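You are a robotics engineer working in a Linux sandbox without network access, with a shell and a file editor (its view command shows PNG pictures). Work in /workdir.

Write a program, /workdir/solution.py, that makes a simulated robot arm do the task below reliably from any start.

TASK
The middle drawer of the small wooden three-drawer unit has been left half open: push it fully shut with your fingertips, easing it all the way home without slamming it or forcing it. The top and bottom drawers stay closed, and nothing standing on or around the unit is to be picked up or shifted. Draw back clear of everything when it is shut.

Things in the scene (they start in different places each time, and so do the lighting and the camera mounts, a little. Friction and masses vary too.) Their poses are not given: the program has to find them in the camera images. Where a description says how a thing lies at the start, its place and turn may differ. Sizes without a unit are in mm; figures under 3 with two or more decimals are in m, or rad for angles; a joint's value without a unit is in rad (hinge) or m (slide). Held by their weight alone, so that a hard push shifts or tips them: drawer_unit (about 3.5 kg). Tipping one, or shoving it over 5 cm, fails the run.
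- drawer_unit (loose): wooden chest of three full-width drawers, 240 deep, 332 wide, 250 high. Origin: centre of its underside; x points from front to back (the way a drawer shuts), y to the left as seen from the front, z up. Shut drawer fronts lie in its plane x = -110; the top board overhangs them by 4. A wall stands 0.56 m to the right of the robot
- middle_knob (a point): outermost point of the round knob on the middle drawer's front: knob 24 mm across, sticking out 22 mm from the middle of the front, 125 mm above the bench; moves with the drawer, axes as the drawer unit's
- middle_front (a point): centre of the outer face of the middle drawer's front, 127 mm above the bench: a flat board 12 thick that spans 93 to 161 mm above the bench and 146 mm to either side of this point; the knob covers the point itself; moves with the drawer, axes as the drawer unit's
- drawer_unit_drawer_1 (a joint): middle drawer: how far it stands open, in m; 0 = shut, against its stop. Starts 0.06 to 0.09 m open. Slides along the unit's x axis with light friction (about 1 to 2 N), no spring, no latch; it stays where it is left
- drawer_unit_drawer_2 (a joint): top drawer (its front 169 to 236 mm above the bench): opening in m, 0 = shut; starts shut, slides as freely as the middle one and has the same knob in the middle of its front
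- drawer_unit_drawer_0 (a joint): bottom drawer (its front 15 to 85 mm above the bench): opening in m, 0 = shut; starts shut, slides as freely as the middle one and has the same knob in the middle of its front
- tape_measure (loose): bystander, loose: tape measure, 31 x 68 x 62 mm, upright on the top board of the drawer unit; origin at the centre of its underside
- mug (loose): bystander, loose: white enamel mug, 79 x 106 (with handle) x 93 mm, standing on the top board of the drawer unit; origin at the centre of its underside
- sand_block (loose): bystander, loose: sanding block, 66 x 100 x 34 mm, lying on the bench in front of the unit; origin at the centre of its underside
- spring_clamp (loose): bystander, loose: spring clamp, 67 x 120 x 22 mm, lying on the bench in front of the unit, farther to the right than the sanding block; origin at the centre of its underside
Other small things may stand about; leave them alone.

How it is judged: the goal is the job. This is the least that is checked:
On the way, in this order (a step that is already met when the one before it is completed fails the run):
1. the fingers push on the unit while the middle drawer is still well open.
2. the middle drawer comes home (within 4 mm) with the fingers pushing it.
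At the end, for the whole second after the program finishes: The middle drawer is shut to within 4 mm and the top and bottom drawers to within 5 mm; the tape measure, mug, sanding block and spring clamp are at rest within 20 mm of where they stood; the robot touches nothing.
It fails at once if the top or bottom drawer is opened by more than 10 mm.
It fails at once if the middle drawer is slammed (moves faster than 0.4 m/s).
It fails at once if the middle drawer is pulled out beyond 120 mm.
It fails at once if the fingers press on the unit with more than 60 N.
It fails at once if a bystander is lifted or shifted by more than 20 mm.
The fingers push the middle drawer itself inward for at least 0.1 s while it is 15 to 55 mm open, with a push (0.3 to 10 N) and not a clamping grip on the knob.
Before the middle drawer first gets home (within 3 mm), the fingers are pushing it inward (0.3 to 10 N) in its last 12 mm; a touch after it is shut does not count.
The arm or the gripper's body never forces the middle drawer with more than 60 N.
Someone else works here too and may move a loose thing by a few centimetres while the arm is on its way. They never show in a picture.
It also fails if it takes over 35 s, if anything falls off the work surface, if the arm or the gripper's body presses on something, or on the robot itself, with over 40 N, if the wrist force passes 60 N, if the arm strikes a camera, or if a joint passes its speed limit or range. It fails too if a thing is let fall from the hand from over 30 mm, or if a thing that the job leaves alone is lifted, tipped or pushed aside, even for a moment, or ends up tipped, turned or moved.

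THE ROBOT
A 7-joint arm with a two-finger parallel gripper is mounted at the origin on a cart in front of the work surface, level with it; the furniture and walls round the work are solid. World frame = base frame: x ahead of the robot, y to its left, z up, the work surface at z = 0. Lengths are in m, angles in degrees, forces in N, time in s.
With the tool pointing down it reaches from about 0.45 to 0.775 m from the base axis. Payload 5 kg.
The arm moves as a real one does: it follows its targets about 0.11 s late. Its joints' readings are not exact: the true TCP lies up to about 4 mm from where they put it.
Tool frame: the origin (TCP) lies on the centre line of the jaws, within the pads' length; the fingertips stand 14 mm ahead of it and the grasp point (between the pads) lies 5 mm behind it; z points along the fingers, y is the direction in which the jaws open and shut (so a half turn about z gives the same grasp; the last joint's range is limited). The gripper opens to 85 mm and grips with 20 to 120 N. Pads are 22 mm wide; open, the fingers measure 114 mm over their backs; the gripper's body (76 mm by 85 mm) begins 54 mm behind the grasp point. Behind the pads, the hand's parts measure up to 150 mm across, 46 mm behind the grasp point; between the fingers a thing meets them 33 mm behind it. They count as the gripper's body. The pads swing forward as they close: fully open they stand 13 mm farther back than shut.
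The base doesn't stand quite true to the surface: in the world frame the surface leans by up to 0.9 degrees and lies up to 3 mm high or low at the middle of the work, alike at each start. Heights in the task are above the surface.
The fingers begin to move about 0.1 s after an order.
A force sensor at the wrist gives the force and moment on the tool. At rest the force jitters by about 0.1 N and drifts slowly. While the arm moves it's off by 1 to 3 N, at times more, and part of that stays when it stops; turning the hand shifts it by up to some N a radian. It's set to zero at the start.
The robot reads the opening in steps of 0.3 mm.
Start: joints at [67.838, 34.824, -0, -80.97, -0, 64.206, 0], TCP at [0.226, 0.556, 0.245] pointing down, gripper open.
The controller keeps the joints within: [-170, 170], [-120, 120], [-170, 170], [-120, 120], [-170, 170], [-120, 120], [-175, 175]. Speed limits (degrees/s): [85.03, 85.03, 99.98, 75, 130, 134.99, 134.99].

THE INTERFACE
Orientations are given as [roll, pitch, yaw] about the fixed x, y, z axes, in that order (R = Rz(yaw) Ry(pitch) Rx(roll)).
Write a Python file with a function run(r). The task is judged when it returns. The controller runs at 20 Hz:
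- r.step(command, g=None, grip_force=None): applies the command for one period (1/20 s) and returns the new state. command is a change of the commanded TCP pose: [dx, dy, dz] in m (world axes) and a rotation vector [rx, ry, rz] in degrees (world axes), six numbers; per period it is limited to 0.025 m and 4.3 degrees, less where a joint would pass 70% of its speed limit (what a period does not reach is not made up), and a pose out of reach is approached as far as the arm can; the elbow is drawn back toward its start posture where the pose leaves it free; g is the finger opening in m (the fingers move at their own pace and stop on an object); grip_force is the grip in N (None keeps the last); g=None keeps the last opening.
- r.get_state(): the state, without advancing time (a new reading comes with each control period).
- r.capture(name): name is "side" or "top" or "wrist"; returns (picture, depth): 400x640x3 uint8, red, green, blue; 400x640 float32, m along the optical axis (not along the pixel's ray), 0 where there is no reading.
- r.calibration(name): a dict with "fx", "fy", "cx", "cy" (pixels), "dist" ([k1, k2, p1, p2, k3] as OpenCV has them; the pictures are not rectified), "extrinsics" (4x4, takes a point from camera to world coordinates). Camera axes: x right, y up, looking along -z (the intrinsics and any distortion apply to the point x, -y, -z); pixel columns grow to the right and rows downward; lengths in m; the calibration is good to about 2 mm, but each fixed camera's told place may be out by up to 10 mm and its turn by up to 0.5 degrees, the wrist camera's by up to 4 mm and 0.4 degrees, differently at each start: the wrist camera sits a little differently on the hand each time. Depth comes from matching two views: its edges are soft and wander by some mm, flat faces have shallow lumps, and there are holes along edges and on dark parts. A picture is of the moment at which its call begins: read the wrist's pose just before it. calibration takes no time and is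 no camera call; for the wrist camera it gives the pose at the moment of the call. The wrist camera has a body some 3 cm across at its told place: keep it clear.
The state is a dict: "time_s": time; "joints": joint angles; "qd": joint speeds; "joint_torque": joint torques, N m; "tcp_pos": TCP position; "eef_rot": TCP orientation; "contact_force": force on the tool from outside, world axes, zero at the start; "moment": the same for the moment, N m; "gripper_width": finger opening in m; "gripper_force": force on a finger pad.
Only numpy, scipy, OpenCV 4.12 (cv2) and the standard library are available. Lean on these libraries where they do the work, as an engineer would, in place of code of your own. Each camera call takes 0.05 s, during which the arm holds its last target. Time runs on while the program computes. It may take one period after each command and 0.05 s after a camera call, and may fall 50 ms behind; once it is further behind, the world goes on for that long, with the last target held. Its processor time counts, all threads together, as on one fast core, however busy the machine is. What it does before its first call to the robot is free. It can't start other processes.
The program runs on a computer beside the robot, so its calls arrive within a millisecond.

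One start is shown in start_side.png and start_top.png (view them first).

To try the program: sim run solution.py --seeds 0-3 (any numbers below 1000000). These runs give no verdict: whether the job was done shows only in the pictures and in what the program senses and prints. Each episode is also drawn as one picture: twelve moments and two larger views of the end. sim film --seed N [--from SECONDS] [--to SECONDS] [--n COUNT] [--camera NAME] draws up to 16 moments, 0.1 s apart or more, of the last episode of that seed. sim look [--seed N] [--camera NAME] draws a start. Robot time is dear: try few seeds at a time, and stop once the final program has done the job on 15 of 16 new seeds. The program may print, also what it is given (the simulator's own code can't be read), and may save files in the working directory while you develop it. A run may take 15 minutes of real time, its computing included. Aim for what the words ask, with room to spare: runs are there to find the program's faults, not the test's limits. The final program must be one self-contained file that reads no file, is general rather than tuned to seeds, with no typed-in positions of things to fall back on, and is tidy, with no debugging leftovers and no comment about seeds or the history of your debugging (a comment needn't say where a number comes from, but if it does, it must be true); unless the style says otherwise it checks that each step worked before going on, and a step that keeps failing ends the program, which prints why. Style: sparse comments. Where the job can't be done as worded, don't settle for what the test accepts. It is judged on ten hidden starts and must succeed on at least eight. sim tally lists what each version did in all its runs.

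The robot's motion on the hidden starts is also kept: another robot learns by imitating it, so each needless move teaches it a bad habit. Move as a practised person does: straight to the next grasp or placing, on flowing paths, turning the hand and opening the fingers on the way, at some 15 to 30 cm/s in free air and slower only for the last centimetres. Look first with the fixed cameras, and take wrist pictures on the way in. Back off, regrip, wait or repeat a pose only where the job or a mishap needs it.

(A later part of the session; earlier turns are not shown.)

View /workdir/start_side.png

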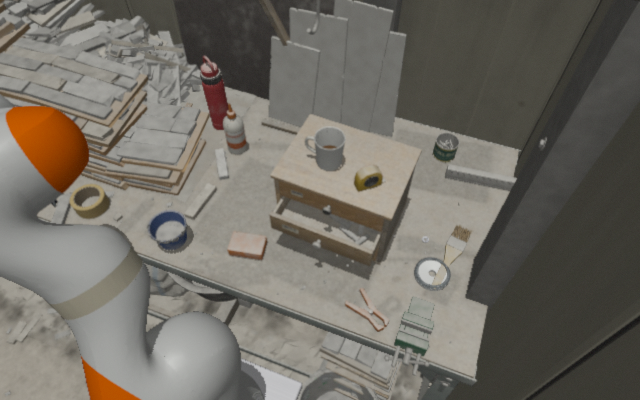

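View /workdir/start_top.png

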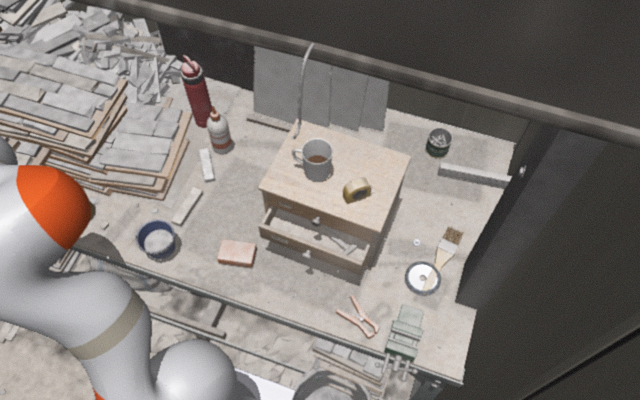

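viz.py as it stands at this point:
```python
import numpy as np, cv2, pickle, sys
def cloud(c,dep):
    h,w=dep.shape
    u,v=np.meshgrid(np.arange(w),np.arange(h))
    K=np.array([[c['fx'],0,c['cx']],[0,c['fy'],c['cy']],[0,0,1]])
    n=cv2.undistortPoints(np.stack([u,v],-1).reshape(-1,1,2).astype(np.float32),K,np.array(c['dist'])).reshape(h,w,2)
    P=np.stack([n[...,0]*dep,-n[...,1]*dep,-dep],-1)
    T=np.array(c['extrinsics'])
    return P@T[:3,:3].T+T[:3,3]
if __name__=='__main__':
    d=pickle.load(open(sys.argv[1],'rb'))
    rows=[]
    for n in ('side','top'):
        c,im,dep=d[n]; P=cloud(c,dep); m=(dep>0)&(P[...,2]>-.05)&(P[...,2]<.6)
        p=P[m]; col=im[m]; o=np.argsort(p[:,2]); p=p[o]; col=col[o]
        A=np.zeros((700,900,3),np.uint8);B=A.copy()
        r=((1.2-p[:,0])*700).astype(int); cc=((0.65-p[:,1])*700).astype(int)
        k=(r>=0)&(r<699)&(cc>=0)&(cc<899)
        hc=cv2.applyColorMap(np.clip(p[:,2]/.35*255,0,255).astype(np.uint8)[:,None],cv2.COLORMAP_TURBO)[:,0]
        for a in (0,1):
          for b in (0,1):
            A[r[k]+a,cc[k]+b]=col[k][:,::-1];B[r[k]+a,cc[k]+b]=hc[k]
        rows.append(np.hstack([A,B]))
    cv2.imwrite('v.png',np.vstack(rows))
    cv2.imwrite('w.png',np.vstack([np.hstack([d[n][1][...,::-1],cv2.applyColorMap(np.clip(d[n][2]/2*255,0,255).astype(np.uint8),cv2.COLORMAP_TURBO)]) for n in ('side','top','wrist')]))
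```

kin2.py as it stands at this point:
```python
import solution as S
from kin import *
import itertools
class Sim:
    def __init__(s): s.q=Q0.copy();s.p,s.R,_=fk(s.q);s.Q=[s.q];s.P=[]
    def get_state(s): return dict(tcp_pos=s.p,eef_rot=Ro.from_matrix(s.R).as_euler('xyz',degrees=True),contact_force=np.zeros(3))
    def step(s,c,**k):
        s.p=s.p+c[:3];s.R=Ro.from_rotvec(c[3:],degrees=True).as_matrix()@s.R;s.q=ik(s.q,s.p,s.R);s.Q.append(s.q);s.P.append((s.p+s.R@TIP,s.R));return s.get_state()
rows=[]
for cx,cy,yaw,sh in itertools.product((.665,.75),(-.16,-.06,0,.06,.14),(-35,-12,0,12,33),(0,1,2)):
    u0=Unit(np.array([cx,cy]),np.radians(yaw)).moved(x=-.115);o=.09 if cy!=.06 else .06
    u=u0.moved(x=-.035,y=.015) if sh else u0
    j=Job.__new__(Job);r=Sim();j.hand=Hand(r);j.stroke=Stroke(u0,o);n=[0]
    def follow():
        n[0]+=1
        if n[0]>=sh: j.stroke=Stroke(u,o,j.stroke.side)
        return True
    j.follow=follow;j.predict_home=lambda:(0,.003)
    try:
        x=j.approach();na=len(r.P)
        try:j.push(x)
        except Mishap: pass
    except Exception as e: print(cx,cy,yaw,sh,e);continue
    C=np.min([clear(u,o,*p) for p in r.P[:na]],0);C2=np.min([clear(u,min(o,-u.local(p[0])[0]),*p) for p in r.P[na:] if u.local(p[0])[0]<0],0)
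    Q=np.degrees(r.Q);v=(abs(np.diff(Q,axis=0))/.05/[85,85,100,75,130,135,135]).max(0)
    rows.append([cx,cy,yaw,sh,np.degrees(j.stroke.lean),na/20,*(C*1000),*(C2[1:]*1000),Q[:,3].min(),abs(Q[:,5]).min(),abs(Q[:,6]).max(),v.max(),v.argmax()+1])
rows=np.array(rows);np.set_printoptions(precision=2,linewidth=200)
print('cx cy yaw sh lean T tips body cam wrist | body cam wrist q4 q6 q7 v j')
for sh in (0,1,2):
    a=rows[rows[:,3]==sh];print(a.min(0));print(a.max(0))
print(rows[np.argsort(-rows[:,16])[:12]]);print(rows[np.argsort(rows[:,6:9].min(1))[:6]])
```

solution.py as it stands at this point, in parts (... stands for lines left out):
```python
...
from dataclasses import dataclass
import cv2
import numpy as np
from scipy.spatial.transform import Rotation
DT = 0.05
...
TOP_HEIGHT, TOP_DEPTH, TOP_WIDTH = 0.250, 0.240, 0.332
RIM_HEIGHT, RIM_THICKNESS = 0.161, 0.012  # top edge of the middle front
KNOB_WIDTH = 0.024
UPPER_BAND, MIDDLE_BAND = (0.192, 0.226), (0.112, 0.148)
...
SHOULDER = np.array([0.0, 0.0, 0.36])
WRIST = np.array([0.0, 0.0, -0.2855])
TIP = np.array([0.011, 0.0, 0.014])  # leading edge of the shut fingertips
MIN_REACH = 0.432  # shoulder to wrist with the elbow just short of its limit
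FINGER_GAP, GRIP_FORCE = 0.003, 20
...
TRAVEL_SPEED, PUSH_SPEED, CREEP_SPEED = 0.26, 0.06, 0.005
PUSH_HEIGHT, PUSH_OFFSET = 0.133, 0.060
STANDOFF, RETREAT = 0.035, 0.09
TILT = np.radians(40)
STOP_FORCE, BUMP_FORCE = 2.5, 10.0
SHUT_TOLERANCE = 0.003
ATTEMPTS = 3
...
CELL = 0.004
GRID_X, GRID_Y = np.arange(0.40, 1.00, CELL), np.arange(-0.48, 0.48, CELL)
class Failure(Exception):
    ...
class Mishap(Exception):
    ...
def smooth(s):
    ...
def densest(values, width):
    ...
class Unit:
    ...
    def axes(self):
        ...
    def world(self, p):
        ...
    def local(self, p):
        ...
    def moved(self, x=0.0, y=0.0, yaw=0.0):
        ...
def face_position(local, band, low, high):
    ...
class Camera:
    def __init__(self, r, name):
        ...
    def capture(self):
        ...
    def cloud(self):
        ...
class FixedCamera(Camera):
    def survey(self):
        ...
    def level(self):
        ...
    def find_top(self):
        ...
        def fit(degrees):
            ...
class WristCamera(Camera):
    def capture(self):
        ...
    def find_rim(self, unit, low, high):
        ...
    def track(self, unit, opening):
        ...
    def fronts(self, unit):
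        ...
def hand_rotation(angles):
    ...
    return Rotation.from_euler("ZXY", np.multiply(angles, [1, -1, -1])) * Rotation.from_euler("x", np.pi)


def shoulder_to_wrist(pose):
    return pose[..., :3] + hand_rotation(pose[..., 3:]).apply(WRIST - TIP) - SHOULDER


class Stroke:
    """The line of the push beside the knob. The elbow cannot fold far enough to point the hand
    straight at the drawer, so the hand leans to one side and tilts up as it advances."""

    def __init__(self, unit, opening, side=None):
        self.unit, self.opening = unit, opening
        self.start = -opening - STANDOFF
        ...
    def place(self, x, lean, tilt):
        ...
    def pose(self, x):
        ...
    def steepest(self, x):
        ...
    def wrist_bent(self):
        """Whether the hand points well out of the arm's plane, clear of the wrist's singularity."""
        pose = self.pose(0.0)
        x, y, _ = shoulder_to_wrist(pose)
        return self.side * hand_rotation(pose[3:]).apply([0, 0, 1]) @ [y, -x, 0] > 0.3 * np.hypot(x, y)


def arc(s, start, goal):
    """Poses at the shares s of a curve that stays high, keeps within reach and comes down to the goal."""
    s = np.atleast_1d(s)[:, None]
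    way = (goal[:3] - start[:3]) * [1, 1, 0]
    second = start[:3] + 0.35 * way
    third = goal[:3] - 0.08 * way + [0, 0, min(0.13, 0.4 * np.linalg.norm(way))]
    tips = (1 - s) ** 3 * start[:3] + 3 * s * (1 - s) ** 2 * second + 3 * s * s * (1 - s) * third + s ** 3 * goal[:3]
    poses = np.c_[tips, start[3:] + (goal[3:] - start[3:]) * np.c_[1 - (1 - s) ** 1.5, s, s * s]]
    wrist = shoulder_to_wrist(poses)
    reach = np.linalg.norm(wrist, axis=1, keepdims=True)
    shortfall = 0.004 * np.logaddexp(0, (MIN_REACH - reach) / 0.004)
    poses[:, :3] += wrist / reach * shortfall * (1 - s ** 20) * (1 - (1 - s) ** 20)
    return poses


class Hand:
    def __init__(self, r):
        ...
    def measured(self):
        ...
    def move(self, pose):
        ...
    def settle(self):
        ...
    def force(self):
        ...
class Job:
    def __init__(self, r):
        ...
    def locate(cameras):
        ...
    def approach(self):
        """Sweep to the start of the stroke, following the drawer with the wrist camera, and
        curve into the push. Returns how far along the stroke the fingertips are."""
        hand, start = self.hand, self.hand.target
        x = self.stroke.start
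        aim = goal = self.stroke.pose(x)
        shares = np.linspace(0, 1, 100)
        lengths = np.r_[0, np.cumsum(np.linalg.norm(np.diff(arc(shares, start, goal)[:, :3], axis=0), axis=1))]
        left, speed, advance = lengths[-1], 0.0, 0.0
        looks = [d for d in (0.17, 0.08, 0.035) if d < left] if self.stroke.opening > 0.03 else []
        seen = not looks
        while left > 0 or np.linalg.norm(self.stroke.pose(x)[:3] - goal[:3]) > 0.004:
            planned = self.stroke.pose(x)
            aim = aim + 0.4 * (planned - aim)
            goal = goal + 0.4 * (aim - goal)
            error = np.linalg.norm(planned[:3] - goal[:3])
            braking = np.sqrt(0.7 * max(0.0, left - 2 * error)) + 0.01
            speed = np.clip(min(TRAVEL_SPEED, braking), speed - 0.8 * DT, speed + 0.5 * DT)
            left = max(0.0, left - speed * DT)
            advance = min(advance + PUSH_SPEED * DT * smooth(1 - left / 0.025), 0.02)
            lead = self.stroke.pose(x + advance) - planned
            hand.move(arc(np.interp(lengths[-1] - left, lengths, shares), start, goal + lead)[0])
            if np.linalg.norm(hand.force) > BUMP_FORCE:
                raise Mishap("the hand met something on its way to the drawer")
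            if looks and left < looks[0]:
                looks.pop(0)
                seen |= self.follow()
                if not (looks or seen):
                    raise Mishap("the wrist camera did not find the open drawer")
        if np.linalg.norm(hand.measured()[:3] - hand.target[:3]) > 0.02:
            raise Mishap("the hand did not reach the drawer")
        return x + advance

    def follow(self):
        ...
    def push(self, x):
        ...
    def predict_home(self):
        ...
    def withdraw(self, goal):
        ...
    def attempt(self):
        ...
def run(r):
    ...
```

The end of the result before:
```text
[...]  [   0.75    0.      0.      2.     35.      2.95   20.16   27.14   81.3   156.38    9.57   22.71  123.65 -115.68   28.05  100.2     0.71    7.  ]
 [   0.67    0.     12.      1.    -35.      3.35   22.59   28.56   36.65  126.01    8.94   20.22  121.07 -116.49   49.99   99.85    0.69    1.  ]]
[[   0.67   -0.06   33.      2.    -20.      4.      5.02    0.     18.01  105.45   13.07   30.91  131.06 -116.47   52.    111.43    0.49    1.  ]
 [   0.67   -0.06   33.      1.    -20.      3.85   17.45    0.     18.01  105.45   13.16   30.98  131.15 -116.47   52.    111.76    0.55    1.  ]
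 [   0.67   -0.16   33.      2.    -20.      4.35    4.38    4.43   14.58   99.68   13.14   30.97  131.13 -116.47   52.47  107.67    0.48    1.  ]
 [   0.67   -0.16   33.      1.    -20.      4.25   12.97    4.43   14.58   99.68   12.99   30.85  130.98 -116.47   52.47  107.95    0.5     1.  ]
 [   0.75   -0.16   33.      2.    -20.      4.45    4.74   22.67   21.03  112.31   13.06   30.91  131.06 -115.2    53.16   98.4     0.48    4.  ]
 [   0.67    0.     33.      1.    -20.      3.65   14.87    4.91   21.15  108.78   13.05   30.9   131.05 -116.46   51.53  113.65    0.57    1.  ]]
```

```bash
cd /workdir; python3 - <<'E'
s=open('solution.py').read()
s=s.replace("""            aim = aim + 0.4 * (planned - aim)
            goal = goal + 0.4 * (aim - goal)
            error = np.linalg.norm(planned[:3] - goal[:3])
""","""            aim = aim + (planned - aim) * min(0.4, 0.15 * DT / max(separation(planned, aim), 1e-9))
            goal = goal + 0.4 * (aim - goal)
            error = separation(planned, goal)
""").replace("np.linalg.norm(self.stroke.pose(x)[:3] - goal[:3]) > 0.004","separation(self.stroke.pose(x), goal) > 0.004")
s=s.replace('''class Stroke:''','''def separation(a, b):
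    """How far apart two poses put the fingertips or the wrist, whichever is more."""
    return max(np.linalg.norm(a[:3] - b[:3]), np.linalg.norm(shoulder_to_wrist(a) - shoulder_to_wrist(b)))


class Stroke:''')
s=s.replace("(0.17, 0.08, 0.035)","(0.27, 0.16, 0.08, 0.035)").replace("> 0.3 * np.hypot","> 0.36 * np.hypot")
open('solution.py','w').write(s)
E
sed -i 's/if n\[0\]>=sh:/if n[0]>=[0,1,3][sh]:/; s/^print(rows\[np.argsort(-rows.*/print(rows[np.argsort(-rows[:,16])[:3]]);print(rows[np.argsort(rows[:,6:9].min(1))[:3]]);print(rows[np.argsort(rows[:,14])[:3]])/' kin2.py
cp solution.py s0.py
for v in "1 - (1 - s) ** 1.5, s, s * s" "1 - (1 - s) ** 1.5, s, s ** 3" "1 - (1 - s) ** 1.5, s * s, s ** 3"; do echo "== $v"; python3 - "$v" <<'E'
import sys
open('solution.py','w').write(open('s0.py').read().replace("1 - (1 - s) ** 1.5, s, s * s",sys.argv[1]))
E
PYTHONDONTWRITEBYTECODE=1 python3 kin2.py; rm -rf __pycache__; done; cp s0.py solution.py
```

```text
== 1 - (1 - s) ** 1.5, s, s * s
cx cy yaw sh lean T tips body cam wrist | body cam wrist q4 q6 q7 v j
[   0.67   -0.16  -35.      0.    -50.      2.05   21.35   22.09   30.83  117.93    5.69   19.28  120.24 -116.51    0.17   70.42    0.35    1.  ]
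[  0.75   0.14  33.     0.    55.     4.3   24.22  44.33 118.16 203.58  13.19  31.01 131.19 -83.34  63.37 111.6    0.58   7.  ]
[   0.67   -0.16  -35.      1.    -65.      2.05   12.97    0.     14.75   88.47    5.1    18.91  119.86 -116.7     6.62   85.83    0.32    1.  ]
[  0.75   0.14  33.     1.    62.5    4.3   24.25  44.   118.17 203.61  13.76  35.97 132.   -83.34  63.37 115.84   0.68   7.  ]
[   0.67   -0.16  -35.      2.    -65.      2.2     2.11    0.     14.58   95.48    5.11   18.95  119.89 -116.66    6.77   86.19    0.32    1.  ]
[  0.75   0.14  33.     2.    62.5    4.5   21.34  39.91 116.29 200.29  13.66  35.97 132.01 -83.34  63.37 115.3    0.58   7.  ]
[[   0.67   -0.16  -12.      1.    -60.      3.6    22.84   23.72   58.58  103.26    6.09   32.09  127.88 -116.7    51.86   93.46    0.68    1.  ]
 [   0.67    0.06   12.      1.    -50.      3.15   21.2    31.17   31.9   105.19   13.76   23.86  123.8  -116.46   52.61   96.57    0.67    1.  ]
 [   0.67   -0.06    0.      1.    -55.      3.4    22.77   25.02   44.33  104.68    7.46   29.95  126.49 -116.62   52.39   95.48    0.67    1.  ]]
[[   0.67   -0.06   33.      2.    -20.      4.05    4.18    0.     18.01  105.45   12.99   30.85  130.98 -116.47   52.    111.31    0.49    1.  ]
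 [   0.67   -0.06   33.      1.    -20.      3.85   17.45    0.     18.01  105.45   13.11   30.95  131.11 -116.47   52.    111.83    0.53    1.  ]
 [   0.75   -0.16   33.      2.    -20.      4.5     2.11   22.67   21.03  112.31   12.98   30.84  130.98 -115.2    53.16   98.34    0.48    4.  ]]
[[   0.75    0.      0.      0.     20.      2.8    24.17   30.     85.49  161.48    9.12   30.94  131.02 -115.44    0.17   70.42    0.36    4.  ]
 [   0.75    0.06    0.      0.     20.      2.7    22.34   35.88   83.11  174.91   13.04   30.88  131.   -114.85    5.55   88.9     0.38    7.  ]
 [   0.75    0.06    0.      1.     20.      2.7    22.37   32.78   72.07  156.85   13.03   30.87  130.98 -115.36    6.62  102.66    0.32    7.  ]]
== 1 - (1 - s) ** 1.5, s, s ** 3
cx cy yaw sh lean T tips body cam wrist | body cam wrist q4 q6 q7 v j
[   0.67   -0.16  -35.      0.    -50.      2.05   21.35   22.1    18.78  109.71    5.69   19.28  120.24 -116.48    0.17   69.49    0.33    1.  ]
[  0.75   0.14  33.     0.    55.     4.3   24.26  44.36 118.16 203.58  13.19  31.01 131.19 -82.21  64.02 111.11   0.62   7.  ]
[   0.67   -0.16  -35.      1.    -65.      2.05   12.11    0.98    8.96   85.78    4.89   18.91  119.86 -116.53    6.16   85.78    0.33    1.  ]
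[  0.75   0.14  33.     1.    62.5    4.3   24.19  44.   118.17 203.61  13.59  36.07 132.12 -82.21  64.02 115.43   0.69   7.  ]
[   0.67   -0.16  -35.      2.    -65.      2.2     2.1     0.98    7.6    89.67    4.88   18.95  119.89 -116.48    6.25   85.92    0.33    1.  ]
[  0.75   0.14  33.     2.    62.5    4.5   21.34  39.72 116.29 200.29  13.69  36.07 132.12 -82.21  64.02 114.83   0.62   7.  ]
[[   0.67   -0.16  -12.      1.    -60.      3.55   23.88   24.53   58.63  100.2     5.86   32.12  127.92 -116.53   53.09   93.47    0.69    1.  ]
 [   0.67   -0.06    0.      1.    -55.      3.35   23.9    25.91   47.48  100.87    7.21   29.99  126.53 -116.49   53.94   95.48    0.68    1.  ]
 [   0.67    0.06   12.      1.    -50.      3.1    23.9    33.27   31.7    99.81   13.59   23.98  123.92 -115.84   55.22   96.55    0.66    1.  ]]
[[   0.67   -0.16   33.      1.    -20.      4.2    12.11    0.98    8.96   95.36   13.11   30.95  131.11 -116.45   54.76  107.27    0.5     1.  ]
 [   0.67   -0.16   33.      2.    -20.      4.4     2.83    0.98    7.6    95.36   12.99   30.85  130.99 -116.45   54.76  106.86    0.46    4.  ]
 [   0.75   -0.16   33.      2.    -20.      4.5     2.1    19.12   11.81  104.4    12.98   30.84  130.98 -112.89   55.8    97.6     0.44    4.  ]]
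[[   0.75    0.      0.      0.     20.      2.8    24.16   30.     85.49  161.48    9.12   30.94  131.02 -115.44    0.17   69.49    0.34    4.  ]
 [   0.75    0.06    0.      0.     20.      2.7    22.34   35.87   83.11  172.24   13.04   30.88  131.   -114.8     5.27   85.99    0.43    7.  ]
 [   0.75    0.06    0.      1.     20.      2.7    22.37   32.78   72.07  155.69   13.03   30.87  130.98 -115.36    6.16  100.83    0.36    7.  ]]
== 1 - (1 - s) ** 1.5, s * s, s ** 3
cx cy yaw sh lean T tips body cam wrist | body cam wrist q4 q6 q7 v j
[   0.67   -0.16  -35.      0.    -50.      2.05   21.35   22.09   23.81  118.15    5.69   19.28  120.24 -116.52    0.16   66.46    0.35    1.  ]
[  0.75   0.14  33.     0.    55.     4.3   24.17  44.27 118.16 203.58  13.19  31.01 131.19 -83.22  63.57 110.97   0.71   7.  ]
[   0.67   -0.16  -35.      1.    -65.      2.05   12.47    1.41   11.53   99.71    5.13   18.91  119.86 -116.86    5.43   85.74    0.35    1.  ]
[  0.75   0.14  33.     1.    62.5    4.3   24.19  44.   118.17 203.61  13.61  35.97 132.01 -83.22  63.57 115.32   0.78   7.  ]
[   0.67   -0.16  -35.      2.    -65.      2.2     2.46    1.41   10.18  100.26    5.14   18.95  119.89 -116.83    5.35   85.78    0.35    1.  ]
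[  0.75   0.14  33.     2.    62.5    4.5   21.34  39.72 116.29 200.29  13.68  35.97 132.01 -83.22  63.57 114.78   0.71   7.  ]
[[   0.67    0.14   12.      1.    -65.      2.85   21.34   21.34   44.78   99.71    5.13   35.97  132.01 -116.71   52.88   93.19    0.78    1.  ]
 [   0.67   -0.16  -12.      1.    -60.      3.6    22.34   23.33   56.95  111.75    6.2    32.06  127.86 -116.86   52.47   93.46    0.77    1.  ]
 [   0.67   -0.06    0.      1.    -55.      3.4    22.53   24.83   44.76  112.19    7.51   29.94  126.48 -116.77   52.6    95.47    0.75    1.  ]]
[[   0.67   -0.16   33.      1.    -20.      4.2    12.47    1.41   11.53  101.58   13.17   31.    131.17 -116.47   53.12  107.45    0.53    1.  ]
 [   0.67   -0.16   33.      2.    -20.      4.4     2.72    1.41   10.18  101.58   13.04   30.89  131.04 -116.47   53.12  106.98    0.48    1.  ]
 [   0.75   -0.16   33.      2.    -20.      4.5     2.46   22.27   14.74  111.4    12.98   30.84  130.98 -114.69   53.41   97.57    0.49    4.  ]]
[[   0.75    0.      0.      0.     20.      2.8    24.16   30.     85.49  161.48    9.12   30.94  131.02 -115.44    0.16   66.46    0.35    4.  ]
 [   0.75    0.06    0.      0.     20.      2.7    22.34   35.87   83.11  172.66   13.04   30.88  131.   -114.81    4.76   79.84    0.46    7.  ]
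 [   0.75    0.06    0.      2.     20.      2.9    17.17   28.22   65.42  147.94   13.11   30.91  131.01 -115.32    5.35   94.55    0.37    7.  ]]
```

```bash
cd /workdir; sed -i 's/;print(rows\[np.argsort(rows\[:,14\])\[:3\]\])//' kin2.py; i=0
for v in "1.0 0.13" "2.0 0.13" "1.0 0.18" "0.0 0.2"; do i=$((i+1)); mkdir -p x$i; cp kin.py kin2.py x$i; python3 - $v x$i <<'E'
import sys
s=open('s0.py').read().replace("min(0.13,","min(%s,"%sys.argv[2])
s=s.replace("    poses[:, :3] += wrist / reach * shortfall *","    out = wrist / reach + [0, 0, %s]\n    poses[:, :3] += out / np.sum(out * wrist / reach, axis=1, keepdims=True) * shortfall *"%sys.argv[1])
open(sys.argv[3]+'/solution.py','w').write(s)
E
(cd x$i; (echo == $v; python3 kin2.py) >out) & done; wait; cat x?/out
```

```text
== 1.0 0.13
cx cy yaw sh lean T tips body cam wrist | body cam wrist q4 q6 q7 v j
[   0.67   -0.16  -35.      0.    -50.      2.05   21.36   22.15   30.9   118.62    5.67   19.28  120.24 -116.48    0.17   70.43    0.35    1.  ]
[  0.75   0.14  33.     0.    55.     4.3   24.17  43.97 118.16 203.58  13.18  31.   131.17 -83.34  63.37 111.97   0.57   7.  ]
[   0.67   -0.16  -35.      1.    -65.      2.05   13.09    2.47   14.53  100.16    5.28   18.91  119.86 -116.68    6.62   85.83    0.32    1.  ]
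[  0.75   0.14  33.     1.    62.5    4.3   24.19  44.   118.17 203.61  13.85  36.   132.04 -83.34  63.37 116.3    0.65   7.  ]
[   0.67   -0.16  -35.      2.    -65.      2.2     2.11    2.47   14.53   99.98    5.29   18.95  119.89 -116.62    6.77   86.19    0.32    1.  ]
[  0.75   0.14  33.     2.    62.5    4.5   21.59  39.72 116.29 200.29  13.87  36.   132.04 -83.34  63.37 115.67   0.57   7.  ]
[[   0.67    0.06   12.      1.    -50.      3.15   21.57   31.46   38.69  113.35   13.85   23.87  123.82 -116.43   52.65   96.58    0.65    1.  ]
 [   0.67   -0.16  -12.      1.    -60.      3.7    21.45   22.63   58.51  128.49    6.19   32.02  127.81 -116.68   51.99   93.47    0.65    1.  ]
 [   0.67   -0.06    0.      1.    -55.      3.45   23.26   25.41   62.84  126.52    7.35   29.97  126.51 -116.6    52.48   95.5     0.65    1.  ]]
[[   0.75   -0.16   33.      2.    -20.      4.5     2.11   22.67   21.03  112.31   12.98   30.84  130.98 -115.2    53.17   98.34    0.48    4.  ]
 [   0.67   -0.06   33.      2.    -20.      4.05    4.37    2.47   18.63  112.65   13.02   30.88  131.02 -116.44   52.1   111.43    0.49    1.  ]
 [   0.67   -0.06   33.      1.    -20.      3.85   17.22    2.47   18.63  112.65   13.14   30.98  131.14 -116.44   52.1   111.94    0.53    1.  ]]
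== 2.0 0.13
cx cy yaw sh lean T tips body cam wrist | body cam wrist q4 q6 q7 v j
[   0.67   -0.16  -35.      0.    -50.      2.05   21.31   22.22   31.33  118.8     5.65   19.28  120.24 -116.44    0.17   70.43    0.35    1.  ]
[  0.75   0.14  33.     0.    55.     4.3   24.18  43.97 118.16 203.58  13.18  31.01 131.18 -83.34  63.37 112.15   0.57   7.  ]
[   0.67   -0.16  -35.      1.    -65.      2.05   12.2     3.98   14.55  100.41    5.14   18.91  119.86 -116.63    6.62   85.83    0.32    1.  ]
[  0.75   0.14  33.     1.    62.5    4.3   24.2   44.   118.17 203.61  13.82  36.03 132.08 -83.34  63.37 116.52   0.64   7.  ]
[   0.67   -0.16  -35.      2.    -65.      2.2     2.11    3.98   14.55  100.41    4.88   18.95  119.9  -116.6     6.77   86.19    0.32    1.  ]
[  0.75   0.14  33.     2.    62.5    4.5   22.2   39.72 116.29 200.29  13.84  36.07 132.12 -83.34  63.37 115.84   0.57   7.  ]
[[   0.67    0.06   12.      1.    -50.      3.15   21.84   31.67   43.37  119.1    13.82   23.89  123.83 -116.4    52.67   96.58    0.64    1.  ]
 [   0.67   -0.06    0.      1.    -55.      3.5    23.28   25.42   63.35  140.51    7.35   29.97  126.51 -116.55   52.5    95.51    0.63    1.  ]
 [   0.67    0.14   12.      1.    -65.      2.85   22.79   22.45   52.22  108.9     5.14   36.03  132.08 -116.45   54.74   93.18    0.63    1.  ]]
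[[   0.75   -0.16   33.      2.    -20.      4.5     2.11   22.67   21.03  112.31   12.98   30.84  130.98 -115.2    53.17   98.34    0.48    4.  ]
 [   0.67   -0.16   33.      2.    -20.      4.45    2.25    3.98   14.55  100.41   12.97   30.84  130.97 -116.41   52.61  107.73    0.48    1.  ]
 [   0.75   -0.06   33.      2.    -20.      4.15    3.72   33.42   27.38  119.39   12.98   30.85  130.98 -113.39   52.98  101.63    0.43    1.  ]]
== 1.0 0.18
cx cy yaw sh lean T tips body cam wrist | body cam wrist q4 q6 q7 v j
[   0.67   -0.16  -35.      0.    -50.      2.05   21.32   22.84   47.58  135.39    5.45   19.33  120.29 -116.46    0.01   72.91    0.34    1.  ]
[  0.75   0.14  33.     0.    55.     4.35  24.22  44.19 118.14 203.75  13.19  31.01 131.19 -83.04  63.77 112.09   0.58   7.  ]
[   0.67   -0.16  -35.      1.    -65.      2.05   10.01    5.     36.11  113.74    5.2    18.94  119.89 -116.7     8.     86.2     0.33    1.  ]
[  0.75   0.14  33.     1.    62.5    4.35  24.25  44.21 118.15 203.77  13.84  36.02 132.06 -83.04  63.77 116.42   0.65   7.  ]
[   0.67   -0.16  -35.      2.    -65.      2.25    8.02    5.     34.65  112.46    4.99   18.82  119.78 -116.58    8.19   86.6     0.34    1.  ]
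[  0.75   0.14  33.     2.    62.5    4.55  20.77  40.07 116.41 200.49  13.86  36.06 132.1  -83.04  63.77 115.83   0.58   7.  ]
[[   0.67    0.06   12.      1.    -50.      3.2    21.71   31.57   49.44  125.09   13.84   23.88  123.82 -116.38   54.8    96.6     0.65    1.  ]
 [   0.67   -0.06    0.      1.    -55.      3.5    22.65   24.93   63.31  138.83    7.48   29.94  126.48 -116.6    53.94   95.51    0.65    1.  ]
 [   0.67   -0.16  -12.      1.    -60.      3.7    23.72   24.41   58.62  140.41    5.9    32.12  127.92 -116.7    53.19   93.47    0.65    1.  ]]
[[   0.67   -0.16   33.      1.    -20.      4.25   10.01    5.     36.11  118.54   13.19   31.01  131.19 -116.44   53.7   108.32    0.5     1.  ]
 [   0.67   -0.16   33.      2.    -20.      4.45    8.15    5.     36.07  118.54   13.06   30.91  131.06 -116.44   53.7   107.9     0.48    4.  ]
 [   0.67   -0.06   33.      2.    -20.      4.1     8.31    7.58   39.08  127.53   12.99   30.85  130.99 -116.44   53.53  111.64    0.48    1.  ]]
== 0.0 0.2
cx cy yaw sh lean T tips body cam wrist | body cam wrist q4 q6 q7 v j
[   0.67   -0.16  -35.      0.    -50.      2.05   21.29   21.8    55.1   142.34    5.78   19.27  120.23 -116.48    0.3    73.88    0.34    1.  ]
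[  0.75   0.14  33.     0.    55.     4.35  24.28  44.31 118.39 203.75  13.18  31.01 131.18 -83.04  63.77 112.     0.58   7.  ]
[   0.67   -0.16  -35.      1.    -65.      2.05    9.04    3.56   44.64  111.8     4.95   18.88  119.84 -116.73    8.46   86.2     0.33    1.  ]
[  0.75   0.14  33.     1.    62.5    4.35  24.23  44.2  118.4  203.77  13.65  36.06 132.11 -83.04  63.77 116.24   0.69   7.  ]
[   0.67   -0.16  -35.      2.    -65.      2.25    8.78    3.56   35.95  115.49    4.93   18.91  119.86 -116.59    8.67   86.6     0.34    1.  ]
[  0.75   0.14  33.     2.    62.5    4.55  21.38  40.09 116.46 200.58  13.77  36.06 132.11 -83.04  63.77 115.72   0.58   7.  ]
[[   0.67   -0.16  -12.      1.    -60.      3.65   23.92   24.56   58.63  126.61    5.85   32.12  127.92 -116.73   53.65   93.47    0.69    1.  ]
 [   0.67   -0.06    0.      1.    -55.      3.45   23.96   25.96   63.4   128.41    7.2    29.99  126.54 -116.61   54.51   95.51    0.68    1.  ]
 [   0.67    0.06   12.      1.    -50.      3.2    23.37   32.86   50.28  126.19   13.65   23.96  123.9  -116.3    55.56   96.6     0.66    1.  ]]
[[   0.67   -0.16   33.      1.    -20.      4.3     9.04    3.56   44.64  126.01   13.     30.86  131.   -116.47   54.13  108.32    0.5     1.  ]
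 [   0.67   -0.16   33.      2.    -20.      4.45    9.04    3.56   44.64  126.01   13.11   30.95  131.11 -116.47   54.13  107.91    0.47    4.  ]
 [   0.67    0.06   33.      1.    -20.      3.5    12.19    7.86   47.42  129.39   12.96   30.83  130.96 -115.07   49.45  113.33    0.53    1.  ]]
```

```bash
cd /workdir; cp x3/solution.py solution.py; rm -rf x? s0.py __pycache__
cat >> rec.py <<'E'
_t=WristCamera.track
def _track(self,u,o):
    k=_t(self,u,o); print('  track t=%.2f'%self.r.get_state()['time_s'],k and ((u.local(k.world([0,0,0]))[:2]*1000).round(1),round(float(np.degrees(k.yaw-u.yaw)),1))); return k
WristCamera.track=_track
_p=Job.push
def _push(self,x):
    s=self.stroke;print('  stroke',s.unit.xy.round(3),round(float(np.degrees(s.unit.yaw))),'open %.4f'%s.opening,'lean',np.degrees(s.lean).round(),np.degrees(s.tilts).round())
    _p(self,x); print('  stop t=%.2f at %.4f'%(self.hand.state['time_s'],s.unit.local(self.hand.measured()[:3])[0]))
Job.push=_push
_h=Job.predict_home
def _home(self):
    h=_h(self);print('  home',h and np.round(h,4));return h
Job.predict_home=_home
_f=WristCamera.fronts
def _fr(self,u):
    f=_f(self,u);print('  fronts',f and np.round(f,4));return f
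WristCamera.fronts=_fr
E
cat solution.py rec.py > dbg.py; sim run dbg.py --seeds 0-3
```

```text
seed 0: ran (8.25 s)
  peaks (forces smoothed over 0.04 s; joint_speed as a share of its limit): {'wrist_N': 8.51, 'joint_speed': 0.37}
  printed:
      track t=1.55 (array([-4.1, -2.8]), 0.7)
      track t=2.00 (array([-0.3,  0.9]), -0.1)
      track t=2.35 (array([-0.8, -1.9]), 0.1)
      track t=2.60 (array([-0.2, -0.3]), -0.0)
      stroke [0.619 0.089] 6 open 0.0751 lean 20.0 [20. 40.]
      fronts [-0.0011 -0.042 ]
      home [0.0031 0.003 ]
      stop t=6.00 at 0.0045
      fronts [-0.0011  0.0001]
    The middle front stands -1.2 mm proud of the top one.
    The drawer is shut.
    record 1
seed 1: ran (8.95 s)
  peaks (forces smoothed over 0.04 s; joint_speed as a share of its limit): {'wrist_N': 7.87, 'joint_speed': 0.46}
  printed:
      track t=2.55 (array([-1.6, -1.4]), -0.5)
      track t=3.00 (array([-0.4, -2.7]), 0.0)
      track t=3.35 (array([-0.4,  1.1]), 0.1)
      track t=3.65 (array([-0.6, -0.6]), 0.0)
      stroke [ 0.583 -0.098] 5 open 0.0617 lean -20.0 [28. 40.]
      fronts [-0.0011 -0.0429]
      home [0.0025 0.003 ]
      stop t=6.70 at 0.0038
      fronts [-0.0012  0.0002]
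    The middle front stands -1.4 mm proud of the top one.
    The drawer is shut.
    record 2
seed 2: ran (8.25 s)
  peaks (forces smoothed over 0.04 s; joint_speed as a share of its limit): {'wrist_N': 8.14, 'joint_speed': 0.42}
  printed:
      track t=1.70 (array([ -6.2, -12. ]), -0.2)
      track t=2.20 (array([-2. , -0.9]), -0.1)
      track t=2.55 (array([-0.1,  1.4]), -0.1)
      track t=2.80 (array([-0.2,  1.4]), -0.1)
      stroke [ 0.596 -0.009] -34 open 0.0746 lean 20.0 [40. 40.]
      fronts [ 0.0011 -0.0442]
      home [0.0058 0.003 ]
      stop t=6.00 at 0.0062
      fronts [0.0011 0.0022]
    The middle front stands -1.1 mm proud of the top one.
    The drawer is shut.
    record 4
seed 3: ran (8.75 s)
  peaks (forces smoothed over 0.04 s; joint_speed as a share of its limit): {'wrist_N': 9.03, 'joint_speed': 0.56}
  printed:
      track t=2.30 (array([-2.7,  4.8]), -0.6)
      track t=2.80 (array([-0.9, -0.6]), 0.4)
      track t=3.15 (array([-1.1, -0.2]), 0.0)
      track t=3.40 (array([-0.9,  0.1]), 0.1)
      stroke [0.612 0.011] 21 open 0.0678 lean -20.0 [40. 40.]
      fronts [ 0.0007 -0.0445]
      home [0.0043 0.003 ]
      stop t=6.50 at 0.0049
      fronts [0.0004 0.0016]
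    The middle front stands -1.2 mm proud of the top one.
    The drawer is shut.
    record 3
seed 0 drawn, picture: /workdir/pics/film_12_0.png
seed 1 drawn, picture: /workdir/pics/film_12_1.png
seed 2 drawn, picture: /workdir/pics/film_12_2.png
seed 3 drawn, picture: /workdir/pics/film_12_3.png
4 run
```

View /workdir/pics/film_12_0.png

```bash
cd /workdir; cat > plot.py <<'E'
import numpy as np,cv2,pickle,sys
from solution import *
T=[]
for k in sys.argv[1:]:
    log,caps=pickle.load(open(f'data/r{k}.pkl','rb'))
    t=np.array([s['time_s'] for c,s in log]);R=Rotation.from_euler('xyz',[s['eef_rot'] for c,s in log],degrees=True)
    P=np.array([s['tcp_pos'] for c,s in log])+R.apply(TIP);F=np.array([s['contact_force'] for c,s in log]);Q=np.array([s['joints'] for c,s in log])
    yaw=(R[-1]*Rotation.from_euler('x',np.pi)).as_euler('ZXY')[0];F=F@Unit(np.zeros(2),yaw).axes
    v=np.r_[0,np.linalg.norm(np.diff(P,axis=0),axis=1)/np.diff(t)]
    I=np.full((300,800,3),255,np.uint8)
    for y in range(0,300,50):I[y]=220
    for y,c in((v*800,(0,0,0)),(-F[:,0]*20,(0,0,255)),(F[:,2]*20,(0,160,0)),(P[:,2]*700,(255,0,0))):
        cv2.polylines(I,[np.c_[t*85,250-y].astype(np.int32)],False,c)
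    cv2.putText(I,f'{k} q4 {Q[:,3].min():.1f} q6 {abs(Q[:,5]).min():.0f} q7 {abs(Q[:,6]).max():.0f}',(400,20),0,.6,(0,0,0));T.append(I)
if len(T)%2:T.append(T[0]*0)
cv2.imwrite('v.png',np.vstack([np.hstack(T[i:i+2]) for i in range(0,len(T),2)]))
E
python3 plot.py 1 2 3 4
```

View /workdir/v.png

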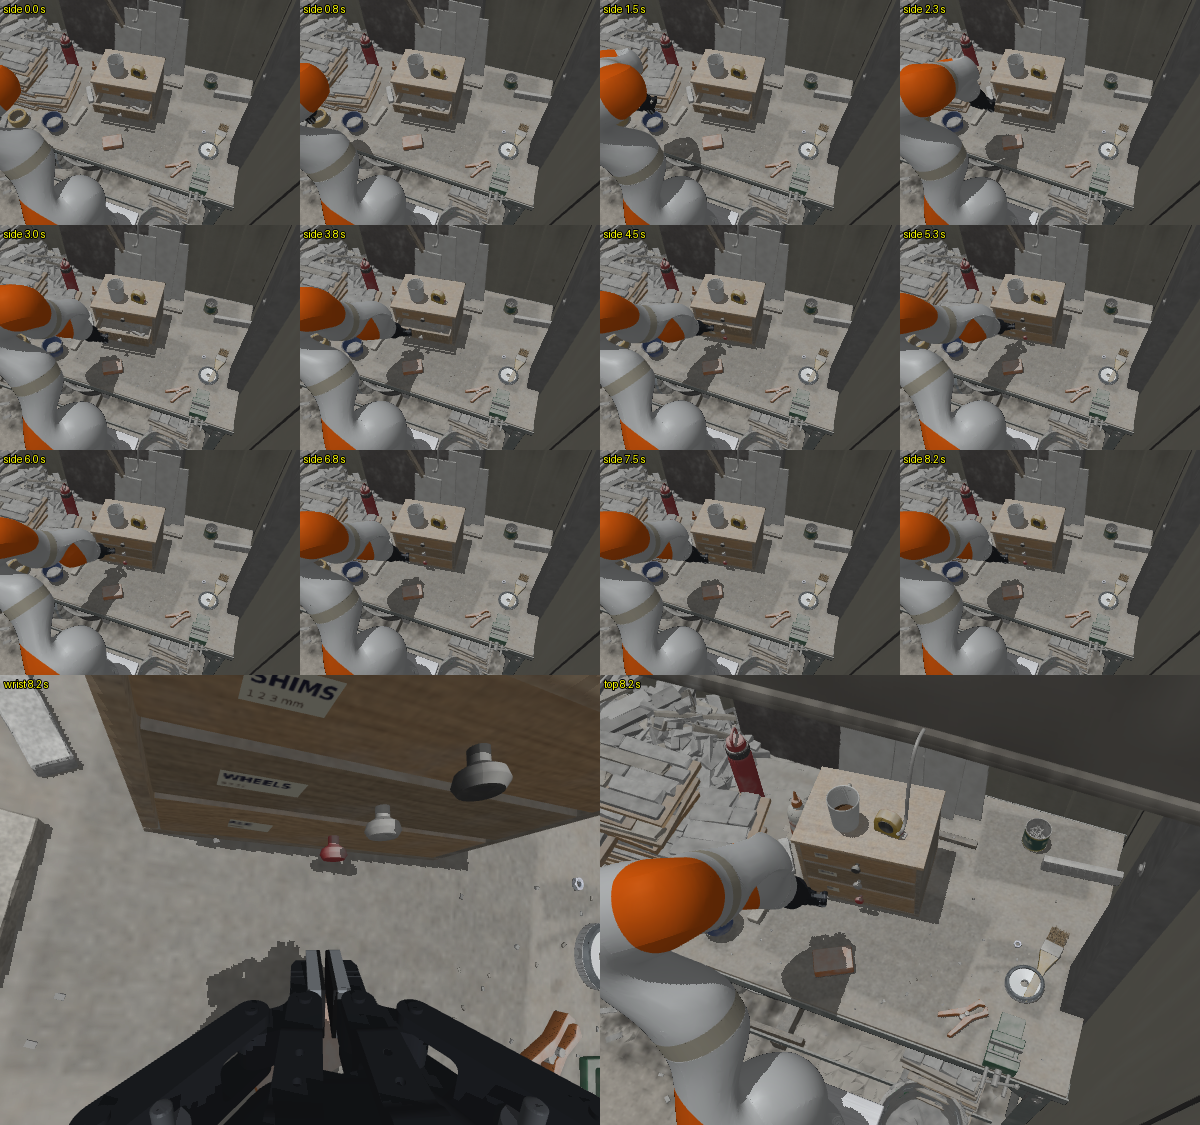

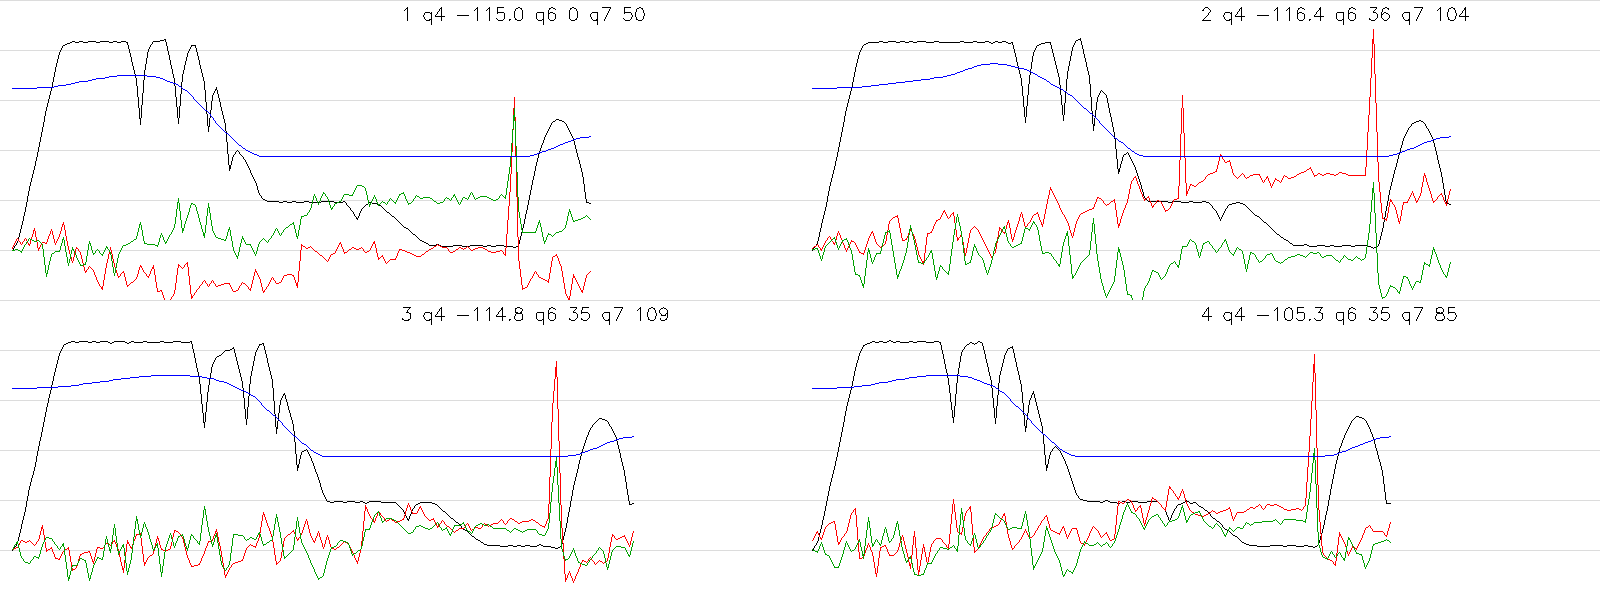

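```bash
cd /workdir; python3 - <<'E'
import pickle,numpy as np
from solution import *
from viz import cloud
np.set_printoptions(precision=1,suppress=True,linewidth=150)
for k in (1,2,3,4):
    log,caps=pickle.load(open(f'data/r{k}.pkl','rb'))
    n,c,st,(im,dep)=caps[-1]
    R=Rotation.from_euler('xyz',st['eef_rot'],degrees=True)
    P=R.inv().apply(cloud(c,dep)[dep>0]-st['tcp_pos'])*1000;P=P[(abs(P[:,1])<80)&(P[:,0]<45)&(P[:,0]>-20)]
    print(k,[(z,round(float(np.percentile(P[abs(P[:,2]-z)<1.5,0],90)),1)) for z in (-45,-35,-25,-15,-5,5,8,11,14) if (abs(P[:,2]-z)<1.5).sum()>5])
log,_=pickle.load(open('data/r1.pkl','rb'))
for c,s in log[::8]:print(s['time_s'],s['joints'])
E
```

```text
1 [(-45, 10.9), (-35, 11.8), (-25, 9.8), (-15, 10.0), (-5, 10.0), (5, 9.9), (8, 9.3), (11, 7.8), (14, 4.7)]
2 [(-45, 11.5), (-35, 12.2), (-25, 10.4), (-15, 10.5), (-5, 10.3), (5, 10.7), (8, 10.3), (11, 8.5), (14, 7.4)]
3 [(-45, 13.4), (-35, 14.5), (-25, 12.3), (-15, 12.6), (-5, 12.4), (5, 12.3), (8, 11.4), (11, 8.6), (14, 7.4)]
4 [(-45, 10.0), (-35, 10.3), (-25, 9.1), (-15, 8.8), (-5, 8.9), (5, 8.8), (8, 8.7), (11, 7.0), (14, 3.0)]
0.15 [ 67.8  34.8  -0.  -81.   -0.   64.2   0. ]
0.55 [ 67.1  32.4  -2.1 -84.9  -0.2  62.7   3.6]
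0.95 [ 64.4  26.5  -7.2 -93.4  -1.7  60.   10.8]
1.35 [ 60.3  21.9 -12.2 -99.6  -4.6  57.6  16.1]
1.8 [  55.6   19.6  -16.9 -104.4   -8.8   53.6   20.4]
2.25 [  51.7   21.6  -22.  -109.   -14.7   44.6   26.7]
2.75 [  52.9   29.8  -28.  -114.   -21.8   29.8   37.5]
3.15 [  55.3   35.3  -32.  -114.9  -25.2   21.3   42.7]
3.55 [  57.4   38.1  -35.7 -114.6  -27.1   15.8   45.3]
3.95 [  59.8   41.5  -40.  -114.2  -28.1    9.9   47.7]
4.4 [  62.2   45.8  -44.5 -113.6  -27.3    3.7   49.1]
4.8 [  63.5   49.1  -47.4 -113.1  -26.    -0.6   49.8]
5.2 [  63.6   49.8  -47.9 -112.9  -25.3   -1.4   49.4]
5.6 [  63.3   49.8  -47.7 -112.6  -25.4   -1.2   49.4]
6.0 [  63.    49.9  -47.5 -112.3  -25.4   -1.1   49.3]
6.4 [  61.2   44.   -43.4 -113.2  -26.4    5.9   46.8]
6.85 [  57.    33.   -34.5 -114.4  -24.4   22.3   40.5]
```

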